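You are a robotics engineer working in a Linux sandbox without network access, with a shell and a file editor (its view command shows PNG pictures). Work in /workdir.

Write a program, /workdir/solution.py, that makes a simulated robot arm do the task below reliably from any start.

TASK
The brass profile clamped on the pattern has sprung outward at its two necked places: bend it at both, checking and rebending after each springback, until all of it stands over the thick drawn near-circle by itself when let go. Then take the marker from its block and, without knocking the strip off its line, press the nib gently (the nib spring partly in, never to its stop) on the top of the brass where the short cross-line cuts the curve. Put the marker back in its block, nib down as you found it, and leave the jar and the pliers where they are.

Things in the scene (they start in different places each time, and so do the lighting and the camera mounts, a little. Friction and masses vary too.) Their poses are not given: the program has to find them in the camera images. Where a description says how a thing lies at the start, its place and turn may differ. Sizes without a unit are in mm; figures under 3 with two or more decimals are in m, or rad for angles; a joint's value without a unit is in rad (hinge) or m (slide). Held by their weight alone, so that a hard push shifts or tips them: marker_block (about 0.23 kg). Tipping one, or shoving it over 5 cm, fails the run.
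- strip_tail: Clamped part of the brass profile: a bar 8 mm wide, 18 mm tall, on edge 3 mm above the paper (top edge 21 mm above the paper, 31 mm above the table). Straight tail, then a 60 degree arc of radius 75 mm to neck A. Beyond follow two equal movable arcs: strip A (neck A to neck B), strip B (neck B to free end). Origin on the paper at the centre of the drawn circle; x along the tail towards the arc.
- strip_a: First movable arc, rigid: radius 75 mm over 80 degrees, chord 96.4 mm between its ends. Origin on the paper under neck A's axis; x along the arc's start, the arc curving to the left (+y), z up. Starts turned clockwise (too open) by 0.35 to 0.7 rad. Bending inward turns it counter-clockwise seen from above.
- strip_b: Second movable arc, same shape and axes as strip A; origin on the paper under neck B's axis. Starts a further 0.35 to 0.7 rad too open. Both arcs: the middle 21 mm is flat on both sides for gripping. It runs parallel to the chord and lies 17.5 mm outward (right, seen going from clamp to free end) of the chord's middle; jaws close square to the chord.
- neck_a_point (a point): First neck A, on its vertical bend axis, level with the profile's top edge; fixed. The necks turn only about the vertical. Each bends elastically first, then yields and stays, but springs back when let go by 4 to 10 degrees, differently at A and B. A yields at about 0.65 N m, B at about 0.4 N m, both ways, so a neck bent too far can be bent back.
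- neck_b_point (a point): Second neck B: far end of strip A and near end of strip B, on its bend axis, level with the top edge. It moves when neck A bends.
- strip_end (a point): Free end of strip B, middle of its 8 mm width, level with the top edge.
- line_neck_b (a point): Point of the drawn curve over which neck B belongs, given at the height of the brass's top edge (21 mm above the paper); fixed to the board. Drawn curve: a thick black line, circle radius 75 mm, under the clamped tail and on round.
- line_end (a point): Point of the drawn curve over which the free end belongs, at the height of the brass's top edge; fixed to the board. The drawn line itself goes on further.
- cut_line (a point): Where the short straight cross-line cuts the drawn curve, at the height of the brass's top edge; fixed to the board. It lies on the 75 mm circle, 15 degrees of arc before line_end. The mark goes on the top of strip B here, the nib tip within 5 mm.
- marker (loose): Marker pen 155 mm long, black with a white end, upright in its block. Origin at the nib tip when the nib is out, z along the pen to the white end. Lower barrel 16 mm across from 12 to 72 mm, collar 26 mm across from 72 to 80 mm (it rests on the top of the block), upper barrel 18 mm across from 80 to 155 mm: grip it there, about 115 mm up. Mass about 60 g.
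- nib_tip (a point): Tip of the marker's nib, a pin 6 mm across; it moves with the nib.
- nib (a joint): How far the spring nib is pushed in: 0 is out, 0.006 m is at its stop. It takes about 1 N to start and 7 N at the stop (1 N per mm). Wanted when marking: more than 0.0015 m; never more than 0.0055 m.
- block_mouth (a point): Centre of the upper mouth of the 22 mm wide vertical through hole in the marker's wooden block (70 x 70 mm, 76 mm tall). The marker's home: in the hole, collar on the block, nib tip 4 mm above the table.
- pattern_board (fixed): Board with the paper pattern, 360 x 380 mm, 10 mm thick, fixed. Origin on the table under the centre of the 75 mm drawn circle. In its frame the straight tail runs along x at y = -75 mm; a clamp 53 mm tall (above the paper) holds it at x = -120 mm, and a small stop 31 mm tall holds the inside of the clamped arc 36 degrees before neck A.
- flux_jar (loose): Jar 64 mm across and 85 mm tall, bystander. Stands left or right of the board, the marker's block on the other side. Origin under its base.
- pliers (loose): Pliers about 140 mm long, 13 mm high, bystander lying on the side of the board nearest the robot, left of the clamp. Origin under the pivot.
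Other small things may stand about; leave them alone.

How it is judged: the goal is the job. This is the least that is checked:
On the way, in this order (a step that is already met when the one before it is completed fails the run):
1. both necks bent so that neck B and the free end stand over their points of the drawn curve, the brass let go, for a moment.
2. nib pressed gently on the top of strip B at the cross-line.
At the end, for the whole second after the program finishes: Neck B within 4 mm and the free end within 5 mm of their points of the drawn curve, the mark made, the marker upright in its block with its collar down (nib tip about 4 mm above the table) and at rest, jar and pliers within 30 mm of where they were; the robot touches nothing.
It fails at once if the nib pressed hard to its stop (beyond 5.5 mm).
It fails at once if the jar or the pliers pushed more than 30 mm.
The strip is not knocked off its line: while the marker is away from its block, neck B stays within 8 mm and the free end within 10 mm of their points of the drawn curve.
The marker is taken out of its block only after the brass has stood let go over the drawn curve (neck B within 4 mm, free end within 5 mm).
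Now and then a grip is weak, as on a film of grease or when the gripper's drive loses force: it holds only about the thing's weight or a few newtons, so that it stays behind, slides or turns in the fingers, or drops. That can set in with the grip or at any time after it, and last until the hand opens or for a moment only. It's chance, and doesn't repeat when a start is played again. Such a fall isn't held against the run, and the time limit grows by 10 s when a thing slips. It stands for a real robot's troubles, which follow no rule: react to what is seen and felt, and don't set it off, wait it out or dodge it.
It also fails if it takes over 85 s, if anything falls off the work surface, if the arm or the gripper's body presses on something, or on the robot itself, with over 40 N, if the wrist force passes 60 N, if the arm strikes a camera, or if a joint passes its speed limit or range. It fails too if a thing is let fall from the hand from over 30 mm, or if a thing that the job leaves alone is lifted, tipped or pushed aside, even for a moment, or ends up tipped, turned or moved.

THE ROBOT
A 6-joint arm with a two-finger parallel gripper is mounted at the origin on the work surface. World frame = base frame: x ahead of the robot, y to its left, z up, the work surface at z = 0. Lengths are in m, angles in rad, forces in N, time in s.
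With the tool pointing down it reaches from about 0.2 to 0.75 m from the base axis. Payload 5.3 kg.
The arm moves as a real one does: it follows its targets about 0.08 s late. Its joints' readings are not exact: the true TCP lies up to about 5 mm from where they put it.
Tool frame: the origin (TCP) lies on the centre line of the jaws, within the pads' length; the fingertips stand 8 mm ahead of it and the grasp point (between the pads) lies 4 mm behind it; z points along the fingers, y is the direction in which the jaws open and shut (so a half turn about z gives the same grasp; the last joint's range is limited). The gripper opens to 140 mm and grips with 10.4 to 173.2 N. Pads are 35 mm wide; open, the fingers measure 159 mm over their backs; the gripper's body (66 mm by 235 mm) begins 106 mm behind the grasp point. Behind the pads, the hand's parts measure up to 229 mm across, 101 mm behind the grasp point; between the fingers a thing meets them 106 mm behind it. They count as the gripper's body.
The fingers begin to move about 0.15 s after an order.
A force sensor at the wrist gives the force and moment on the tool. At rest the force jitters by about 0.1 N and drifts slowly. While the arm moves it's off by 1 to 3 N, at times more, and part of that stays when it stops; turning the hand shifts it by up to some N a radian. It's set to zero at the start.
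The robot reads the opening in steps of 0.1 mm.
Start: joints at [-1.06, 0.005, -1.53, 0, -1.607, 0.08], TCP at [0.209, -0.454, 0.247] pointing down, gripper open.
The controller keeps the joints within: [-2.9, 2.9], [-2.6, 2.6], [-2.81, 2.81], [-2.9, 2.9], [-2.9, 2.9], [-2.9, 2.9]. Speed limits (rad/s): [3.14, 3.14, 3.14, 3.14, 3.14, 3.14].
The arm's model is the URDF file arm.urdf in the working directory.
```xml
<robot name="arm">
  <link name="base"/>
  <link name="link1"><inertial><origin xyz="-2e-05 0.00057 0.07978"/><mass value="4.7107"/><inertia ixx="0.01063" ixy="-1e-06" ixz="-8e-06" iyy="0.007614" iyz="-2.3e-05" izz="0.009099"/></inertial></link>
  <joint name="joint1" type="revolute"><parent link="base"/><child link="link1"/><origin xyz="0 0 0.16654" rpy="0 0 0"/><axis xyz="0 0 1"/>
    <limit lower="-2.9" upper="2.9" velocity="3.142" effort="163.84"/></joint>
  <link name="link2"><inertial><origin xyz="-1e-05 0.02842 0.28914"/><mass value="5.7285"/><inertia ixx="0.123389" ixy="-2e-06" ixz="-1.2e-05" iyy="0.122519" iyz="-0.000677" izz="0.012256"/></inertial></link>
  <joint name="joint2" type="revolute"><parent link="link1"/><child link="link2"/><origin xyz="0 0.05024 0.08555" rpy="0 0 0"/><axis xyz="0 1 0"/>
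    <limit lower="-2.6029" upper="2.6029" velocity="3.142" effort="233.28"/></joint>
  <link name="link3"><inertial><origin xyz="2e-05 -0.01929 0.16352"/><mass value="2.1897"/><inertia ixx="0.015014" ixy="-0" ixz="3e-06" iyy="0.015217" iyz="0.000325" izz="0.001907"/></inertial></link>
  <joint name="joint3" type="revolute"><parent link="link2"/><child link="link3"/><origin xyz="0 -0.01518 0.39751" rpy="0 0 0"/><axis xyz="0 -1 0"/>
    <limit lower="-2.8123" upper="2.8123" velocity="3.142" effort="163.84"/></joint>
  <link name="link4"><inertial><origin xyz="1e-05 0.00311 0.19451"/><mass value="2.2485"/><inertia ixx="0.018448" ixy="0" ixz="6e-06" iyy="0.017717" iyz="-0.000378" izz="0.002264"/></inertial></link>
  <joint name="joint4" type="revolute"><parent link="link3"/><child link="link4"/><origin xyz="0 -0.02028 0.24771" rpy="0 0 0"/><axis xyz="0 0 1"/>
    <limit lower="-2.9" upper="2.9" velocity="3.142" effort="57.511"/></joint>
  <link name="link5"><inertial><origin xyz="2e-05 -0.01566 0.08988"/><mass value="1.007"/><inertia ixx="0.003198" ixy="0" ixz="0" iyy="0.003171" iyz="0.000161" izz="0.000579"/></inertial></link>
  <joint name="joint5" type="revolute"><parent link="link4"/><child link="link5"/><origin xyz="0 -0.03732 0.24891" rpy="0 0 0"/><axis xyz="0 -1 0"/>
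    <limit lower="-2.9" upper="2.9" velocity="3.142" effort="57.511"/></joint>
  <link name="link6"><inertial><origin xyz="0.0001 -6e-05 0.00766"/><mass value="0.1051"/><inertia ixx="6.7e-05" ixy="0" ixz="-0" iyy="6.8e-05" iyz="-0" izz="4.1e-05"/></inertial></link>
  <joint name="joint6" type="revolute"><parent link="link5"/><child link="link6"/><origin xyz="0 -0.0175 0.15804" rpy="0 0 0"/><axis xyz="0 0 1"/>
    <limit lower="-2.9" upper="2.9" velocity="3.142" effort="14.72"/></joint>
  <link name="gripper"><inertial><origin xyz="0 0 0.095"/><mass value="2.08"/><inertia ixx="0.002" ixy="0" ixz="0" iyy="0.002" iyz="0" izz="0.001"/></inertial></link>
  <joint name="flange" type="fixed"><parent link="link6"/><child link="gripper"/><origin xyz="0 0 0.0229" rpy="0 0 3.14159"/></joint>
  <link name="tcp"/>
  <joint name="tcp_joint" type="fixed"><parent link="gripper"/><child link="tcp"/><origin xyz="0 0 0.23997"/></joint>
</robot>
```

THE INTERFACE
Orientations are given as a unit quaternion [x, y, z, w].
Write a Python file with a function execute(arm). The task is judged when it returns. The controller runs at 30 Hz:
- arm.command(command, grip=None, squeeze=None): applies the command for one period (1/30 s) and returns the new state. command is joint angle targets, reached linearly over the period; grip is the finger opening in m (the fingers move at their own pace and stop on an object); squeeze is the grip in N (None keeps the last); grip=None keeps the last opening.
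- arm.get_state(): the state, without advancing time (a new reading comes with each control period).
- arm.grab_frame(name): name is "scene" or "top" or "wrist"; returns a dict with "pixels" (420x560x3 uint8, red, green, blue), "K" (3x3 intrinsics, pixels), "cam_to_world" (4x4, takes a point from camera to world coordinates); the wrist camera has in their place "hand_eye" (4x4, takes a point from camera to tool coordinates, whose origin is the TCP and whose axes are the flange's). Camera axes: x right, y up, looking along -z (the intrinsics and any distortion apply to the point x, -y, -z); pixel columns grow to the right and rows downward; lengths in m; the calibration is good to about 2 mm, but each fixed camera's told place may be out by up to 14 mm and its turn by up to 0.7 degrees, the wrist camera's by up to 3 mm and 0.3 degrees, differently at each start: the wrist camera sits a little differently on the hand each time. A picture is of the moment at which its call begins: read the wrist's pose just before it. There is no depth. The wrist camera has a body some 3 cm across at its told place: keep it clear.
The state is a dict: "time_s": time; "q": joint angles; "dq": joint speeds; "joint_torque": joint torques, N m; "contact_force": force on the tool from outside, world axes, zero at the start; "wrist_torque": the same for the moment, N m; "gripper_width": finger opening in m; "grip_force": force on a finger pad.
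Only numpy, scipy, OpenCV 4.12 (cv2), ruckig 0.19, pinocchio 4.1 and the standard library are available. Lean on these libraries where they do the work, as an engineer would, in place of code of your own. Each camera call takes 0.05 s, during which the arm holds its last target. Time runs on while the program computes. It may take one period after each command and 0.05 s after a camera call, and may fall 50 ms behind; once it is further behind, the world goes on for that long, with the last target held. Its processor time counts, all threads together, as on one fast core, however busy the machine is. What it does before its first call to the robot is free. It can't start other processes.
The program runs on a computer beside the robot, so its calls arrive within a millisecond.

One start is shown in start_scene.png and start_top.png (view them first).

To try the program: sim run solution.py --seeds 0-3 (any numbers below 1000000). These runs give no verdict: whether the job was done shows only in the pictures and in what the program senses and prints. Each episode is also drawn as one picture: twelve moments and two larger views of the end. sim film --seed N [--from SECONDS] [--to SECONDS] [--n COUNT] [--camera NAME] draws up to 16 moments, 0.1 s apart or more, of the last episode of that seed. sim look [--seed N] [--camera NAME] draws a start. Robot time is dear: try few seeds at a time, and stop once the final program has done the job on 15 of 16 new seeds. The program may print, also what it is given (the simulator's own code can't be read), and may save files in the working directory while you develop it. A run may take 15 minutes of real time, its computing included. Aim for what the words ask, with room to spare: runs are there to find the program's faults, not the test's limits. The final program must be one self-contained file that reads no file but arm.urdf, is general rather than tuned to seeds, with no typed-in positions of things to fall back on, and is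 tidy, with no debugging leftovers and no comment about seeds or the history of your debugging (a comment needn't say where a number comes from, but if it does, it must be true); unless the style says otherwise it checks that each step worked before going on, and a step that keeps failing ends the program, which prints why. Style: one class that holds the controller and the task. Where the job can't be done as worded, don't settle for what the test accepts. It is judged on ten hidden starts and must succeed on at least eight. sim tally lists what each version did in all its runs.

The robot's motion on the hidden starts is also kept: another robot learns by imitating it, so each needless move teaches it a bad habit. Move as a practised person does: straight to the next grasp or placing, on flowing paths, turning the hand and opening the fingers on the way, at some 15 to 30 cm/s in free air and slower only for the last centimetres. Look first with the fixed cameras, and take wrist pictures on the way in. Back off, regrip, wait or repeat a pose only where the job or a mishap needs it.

```bash
cd /workdir; ls -la; sim --help; cat arm.urdf | head -5; nproc; python3 -V
```

View /workdir/start_scene.png

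View /workdir/start_top.png

```text
total 640
drwxr-xr-x  3 agent agent   4096 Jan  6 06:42 .
drwxr-xr-x 23 root  root    4096 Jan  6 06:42 ..
-rw-r--r--  1 agent agent   3051 Jan  1  1970 arm.urdf
drwxr-xr-x  2 agent agent   4096 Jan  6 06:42 pics
-rw-r--r--  1 agent agent 323375 Jan  1  1970 start_scene.png
-rw-r--r--  1 agent agent 311684 Jan  1  1970 start_top.png
usage: sim [-h] {run,look,film,tally} ...

positional arguments:
  {run,look,film,tally}

options:
  -h, --help            show this help message and exit
<robot name="arm">
  <link name="base"/>
  <link name="link1"><inertial><origin xyz="-2e-05 0.00057 0.07978"/><mass value="4.7107"/><inertia ixx="0.01063" ixy="-1e-06" ixz="-8e-06" iyy="0.007614" iyz="-2.3e-05" izz="0.009099"/></inertial></link>
  <joint name="joint1" type="revolute"><parent link="base"/><child link="link1"/><origin xyz="0 0 0.16654" rpy="0 0 0"/><axis xyz="0 0 1"/>
    <limit lower="-2.9" upper="2.9" velocity="3.142" effort="163.84"/></joint>
4
Python 3.13.15
```

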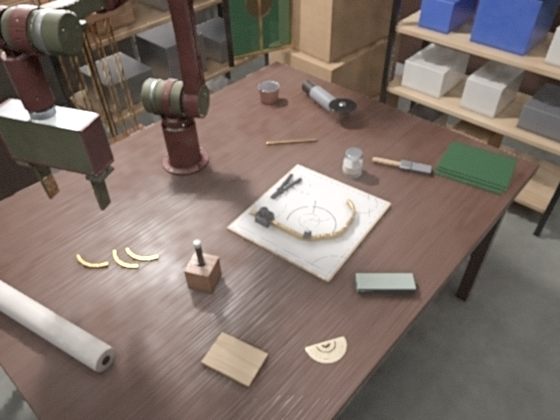

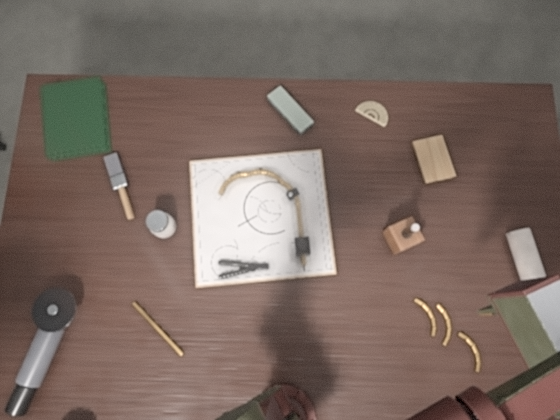

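```bash
cd /workdir; for c in run look film tally; do sim $c --help; done; ls pics; sim tally
```

```bash
cd /workdir; python3 -c "
import cv2
for n in ['scene','top']:
    im=cv2.imread(f'start_{n}.png'); print(im.shape)
im=cv2.imread('start_top.png')[130:310,140:450]
cv2.imwrite('/tmp/a.png',cv2.resize(im,None,fx=4,fy=4,interpolation=cv2.INTER_CUBIC))
im=cv2.imread('start_scene.png')[130:310,160:420]
cv2.imwrite('/tmp/b.png',cv2.resize(im,None,fx=4,fy=4,interpolation=cv2.INTER_CUBIC))
"; python3 -c "import matplotlib; print(matplotlib.__version__)"; pip list 2>/dev/null
```

View /tmp/a.png

View /tmp/b.png

```text
usage: sim run [-h] [--seeds SEEDS] [--film] program

positional arguments:
  program

options:
  -h, --help     show this help message and exit
  --seeds SEEDS
  --film
usage: sim look [-h] [--seed SEED] [--camera CAMERA]

options:
  -h, --help       show this help message and exit
  --seed SEED
  --camera CAMERA
usage: sim film [-h] [--seed SEED] [--from START] [--to STOP] [--n N]
                [--camera CAMERA]

options:
  -h, --help       show this help message and exit
  --seed SEED
  --from START
  --to STOP
  --n N
  --camera CAMERA
usage: sim tally [-h] [program]

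positional arguments:
  program

options:
  -h, --help  show this help message and exit
no runs yet
```

```text
(420, 560, 3)
(420, 560, 3)
Traceback (most recent call last):
  File "<string>", line 1, in <module>
    import matplotlib; print(matplotlib.__version__)
    ^^^^^^^^^^^^^^^^^
ModuleNotFoundError: No module named 'matplotlib'
```

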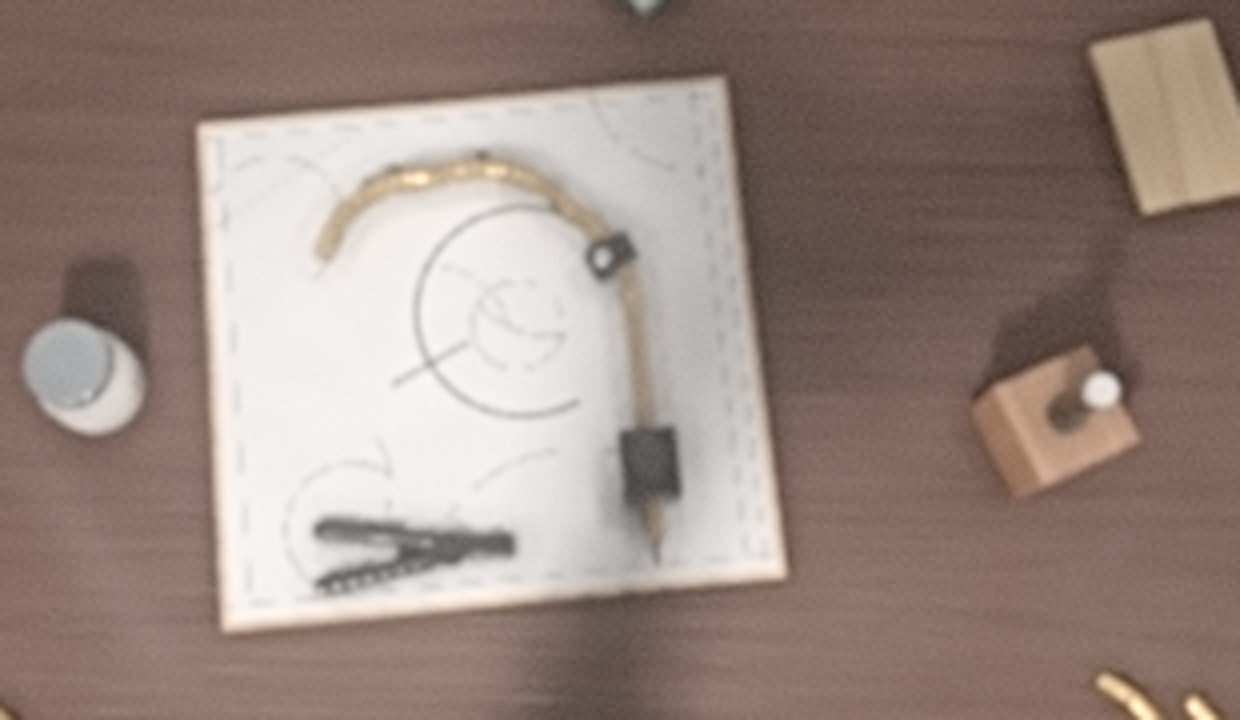

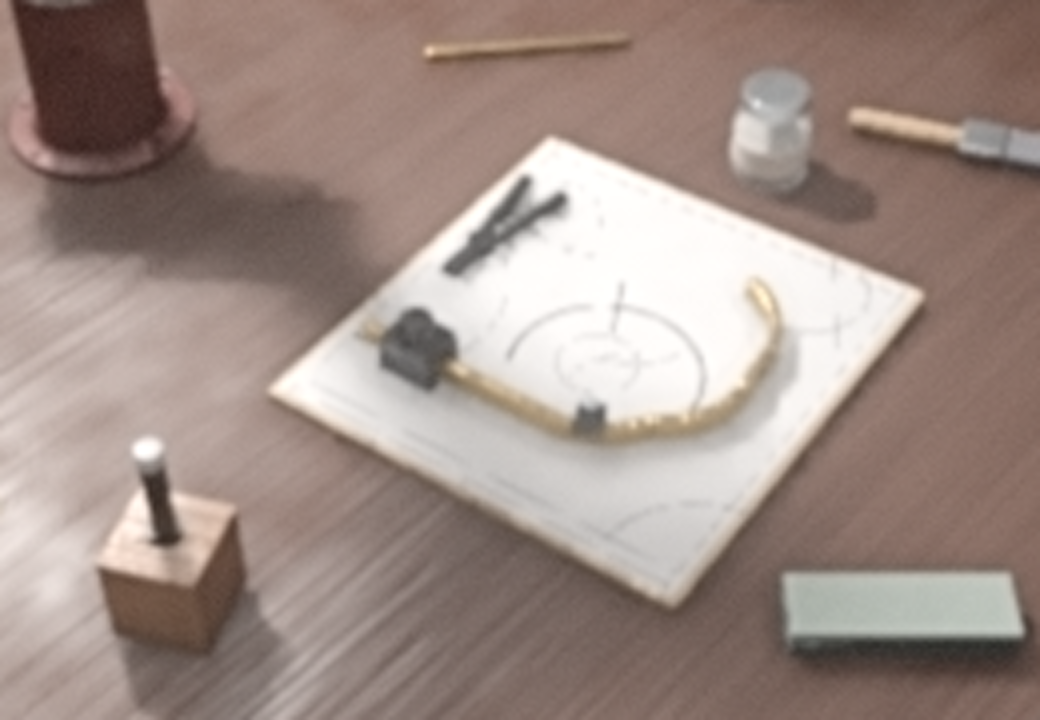

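```bash
cd /workdir; for s in 0 1 2 3 4 5; do sim look --seed $s --camera top; done; sim look --seed 0 --camera wrist; sim look --seed 0; ls -la pics
```

```text
picture: /workdir/pics/look_1.png
picture: /workdir/pics/look_2.png
picture: /workdir/pics/look_3.png
picture: /workdir/pics/look_4.png
picture: /workdir/pics/look_5.png
picture: /workdir/pics/look_6.png
picture: /workdir/pics/look_7.png
picture: /workdir/pics/look_8.png
total 2480
drwxr-xr-x 2 agent agent   4096 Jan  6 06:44 .
drwxr-xr-x 3 agent agent   4096 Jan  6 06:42 ..
-rw-r--r-- 1 agent agent 321459 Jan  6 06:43 look_1.png
-rw-r--r-- 1 agent agent 323844 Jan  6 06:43 look_2.png
-rw-r--r-- 1 agent agent 313965 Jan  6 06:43 look_3.png
-rw-r--r-- 1 agent agent 315743 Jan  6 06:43 look_4.png
-rw-r--r-- 1 agent agent 311348 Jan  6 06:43 look_5.png
-rw-r--r-- 1 agent agent 321406 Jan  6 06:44 look_6.png
-rw-r--r-- 1 agent agent 281536 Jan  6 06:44 look_7.png
-rw-r--r-- 1 agent agent 319610 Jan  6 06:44 look_8.png
```

```bash
cd /workdir; python3 -c "
import cv2,numpy as np
ims=[cv2.imread(f'pics/look_{i}.png') for i in range(1,9)]
print([i.shape for i in ims])
ims.append(ims[0]*0)
cv2.imwrite('/tmp/a.png',np.vstack([np.hstack(ims[i:i+3]) for i in (0,3,6)]))
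"
```

View /tmp/a.png

```text
[(420, 560, 3), (420, 560, 3), (420, 560, 3), (420, 560, 3), (420, 560, 3), (420, 560, 3), (420, 560, 3), (420, 560, 3)]
```

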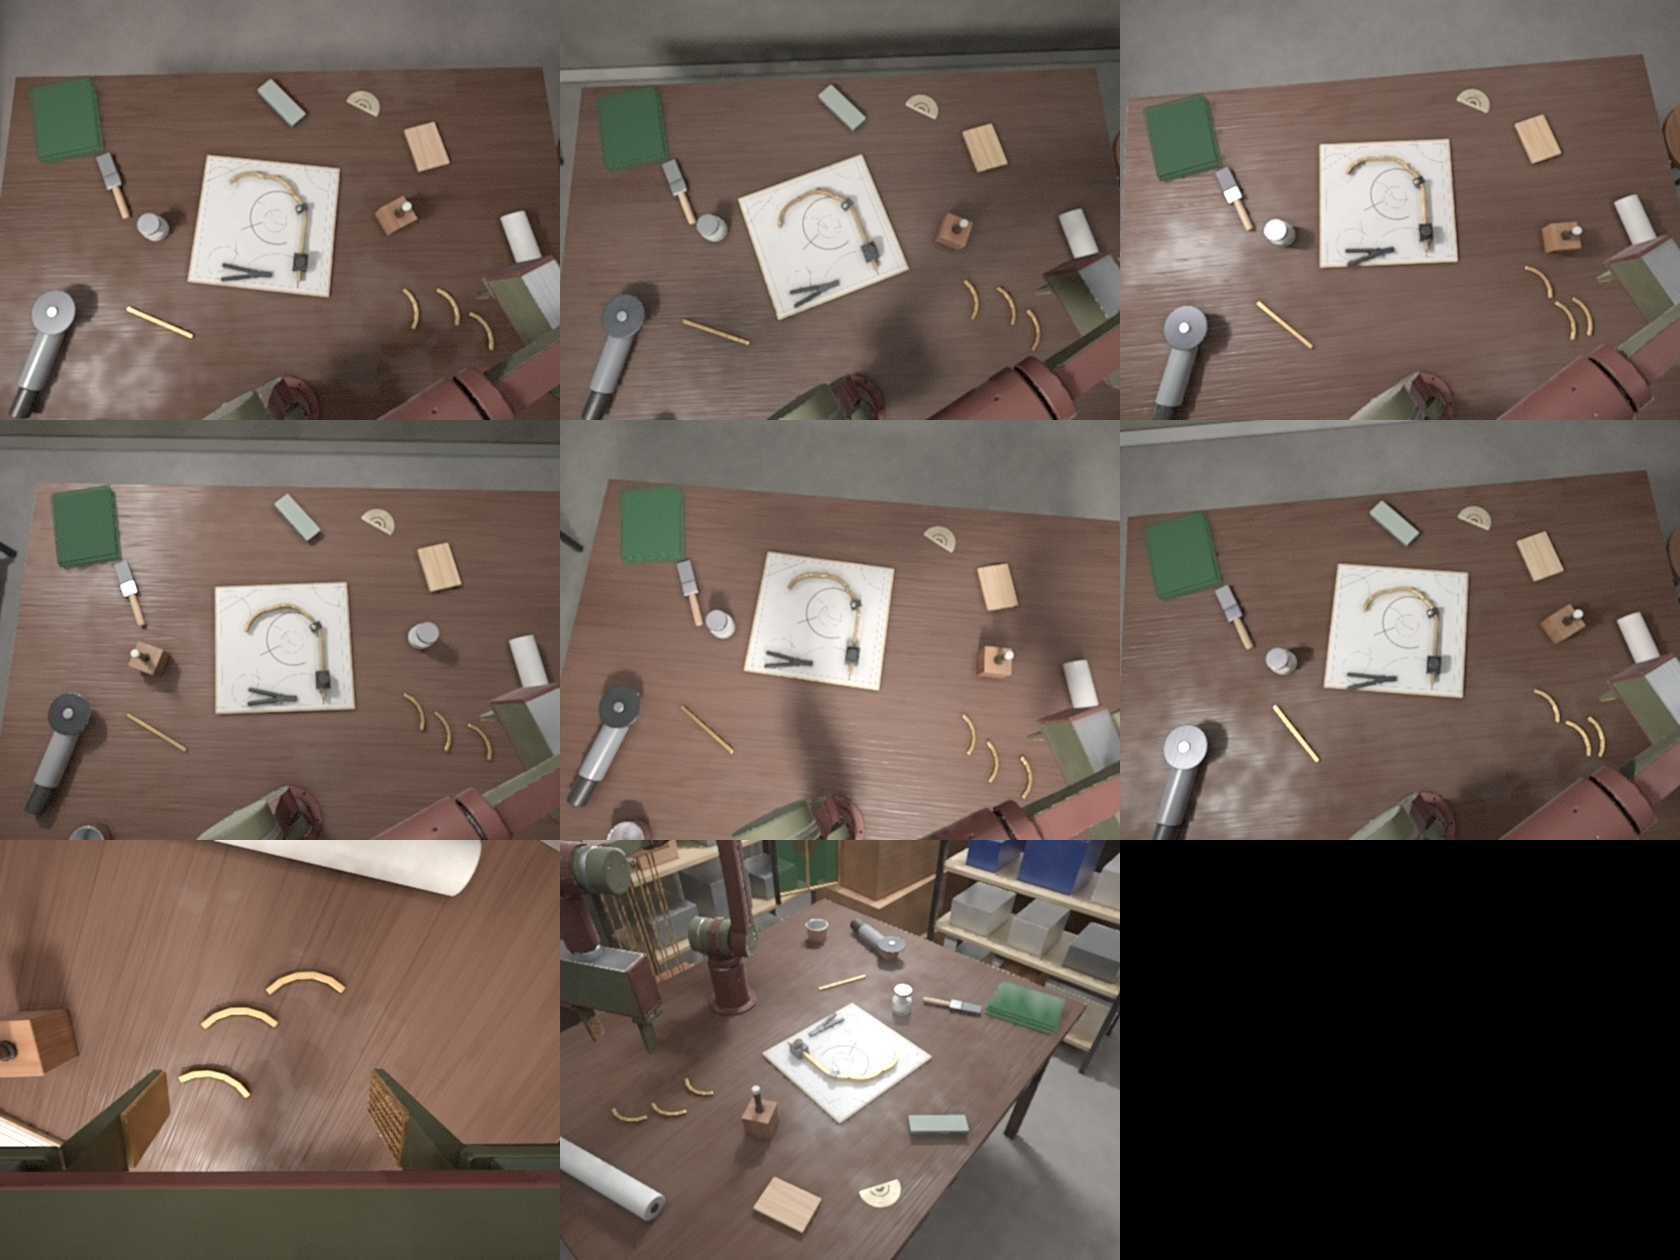

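```bash
cd /workdir; mkdir -p dev data; cat > dev/grab.py <<'E'
import numpy as np, pickle, time, os
def execute(arm):
    np.set_printoptions(precision=4,suppress=True)
    s=arm.get_state(); print(s)
    d={n:arm.grab_frame(n) for n in ('scene','top','wrist')}
    for n,f in d.items():
        print(n,{k:v for k,v in f.items() if k!='pixels'})
    d['state']=s
    print(os.getcwd(), __file__ if '__file__' in globals() else None)
    pickle.dump(d,open(f'data/start_{int(time.time()*1000)}.pkl','wb'))
E
time sim run dev/grab.py --seeds 0-1; ls data pics
```

```text
seed 0: ran (1.45 s)
  peaks (forces smoothed over 0.04 s; joint_speed as a share of its limit): {'wrist_N': 0.05, 'joint_speed': 0.0}
  printed:
    {'time_s': 0.0, 'q': array([-1.0598,  0.0056, -1.5302,  0.0002, -1.6067,  0.0802]), 'dq': array([ 0.0006, -0.0005, -0.0015, -0.0007, -0.0016, -0.0002]), 'joint_torque': array([  0.0032, -32.516 ,  28.3669,  -2.1971,   0.0091,   0.0016]), 'contact_force': array([0., 0., 0.]), 'wrist_torque': array([-0.0001, -0.001 ,  0.0006]), 'grip_force': 0.0, 'gripper_width': 0.140346}
    scene {'K': array([[463.2659,   0.    , 281.2341],
           [  0.    , 463.2659, 210.9362],
           [  0.    ,   0.    ,   1.    ]]), 'cam_to_world': array([[ 0.7622, -0.4436,  0.4714,  1.1353],
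           [ 0.6473,  0.52  , -0.5574, -0.7499],
           [ 0.0021,  0.73  ,  0.6835,  1.0107],
           [ 0.    ,  0.    ,  0.    ,  1.    ]])}
    top {'K': array([[433.32  ,   0.    , 285.2463],
           [  0.    , 433.32  , 210.86  ],
           [  0.    ,   0.    ,   1.    ]]), 'cam_to_world': array([[-0.0302,  0.9755, -0.2181,  0.2624],
           [-0.9995, -0.0301,  0.0038, -0.005 ],
           [-0.0029,  0.2181,  0.9759,  1.1912],
           [ 0.    ,  0.    ,  0.    ,  1.    ]])}
    wrist {'K': array([[320.6402,   0.    , 278.7198],
           [  0.    , 320.6402, 204.4863],
           [  0.    ,   0.    ,   1.    ]]), 'hand_eye': array([[-0.0004,  0.9582,  0.2859,  0.0949],
           [ 1.    ,  0.0001,  0.0013,  0.0084],
           [ 0.0012,  0.2859, -0.9582, -0.1997],
           [ 0.    ,  0.    ,  0.    ,  1.    ]])}
    /workdir /workdir/dev/grab.py
seed 1: ran (1.45 s)
  peaks (forces smoothed over 0.04 s; joint_speed as a share of its limit): {'wrist_N': 0.05, 'joint_speed': 0.0}
  printed:
    {'time_s': 0.0, 'q': array([-1.0598,  0.0056, -1.5302,  0.0002, -1.6067,  0.0802]), 'dq': array([-0.0005,  0.0002, -0.0012, -0.0002,  0.0014,  0.0011]), 'joint_torque': array([  0.004 , -32.5209,  28.3688,  -2.1966,   0.0132,   0.0036]), 'contact_force': array([0., 0., 0.]), 'wrist_torque': array([0.0111, 0.0074, 0.0042]), 'grip_force': 0.0, 'gripper_width': 0.140346}
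    scene {'K': array([[463.2659,   0.    , 281.2341],
           [  0.    , 463.2659, 210.9362],
           [  0.    ,   0.    ,   1.    ]]), 'cam_to_world': array([[ 0.7674, -0.4323,  0.4736,  1.1415],
           [ 0.6411,  0.5051, -0.5778, -0.7689],
           [ 0.0105,  0.747 ,  0.6648,  0.9647],
           [ 0.    ,  0.    ,  0.    ,  1.    ]])}
    top {'K': array([[433.32  ,   0.    , 285.2463],
           [  0.    , 433.32  , 210.86  ],
           [  0.    ,   0.    ,   1.    ]]), 'cam_to_world': array([[-0.0387,  0.9733, -0.2264,  0.235 ],
           [-0.9991, -0.0411, -0.0059,  0.0086],
           [-0.0151,  0.226 ,  0.974 ,  1.2059],
           [ 0.    ,  0.    ,  0.    ,  1.    ]])}
    wrist {'K': array([[320.6402,   0.    , 278.7198],
           [  0.    , 320.6402, 204.4863],
           [  0.    ,   0.    ,   1.    ]]), 'hand_eye': array([[-0.0004,  0.9582,  0.2859,  0.0949],
           [ 1.    ,  0.0001,  0.0013,  0.0084],
           [ 0.0012,  0.2859, -0.9582, -0.1997],
           [ 0.    ,  0.    ,  0.    ,  1.    ]])}
    /workdir /workdir/dev/grab.py
2 run
data:
start_1799217871347.pkl
start_1799217871889.pkl

pics:
look_1.png
look_2.png
look_3.png
look_4.png
look_5.png
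look_6.png
look_7.png
look_8.png

real	0m8.819s
user	0m0.045s
sys	0m0.044s
```

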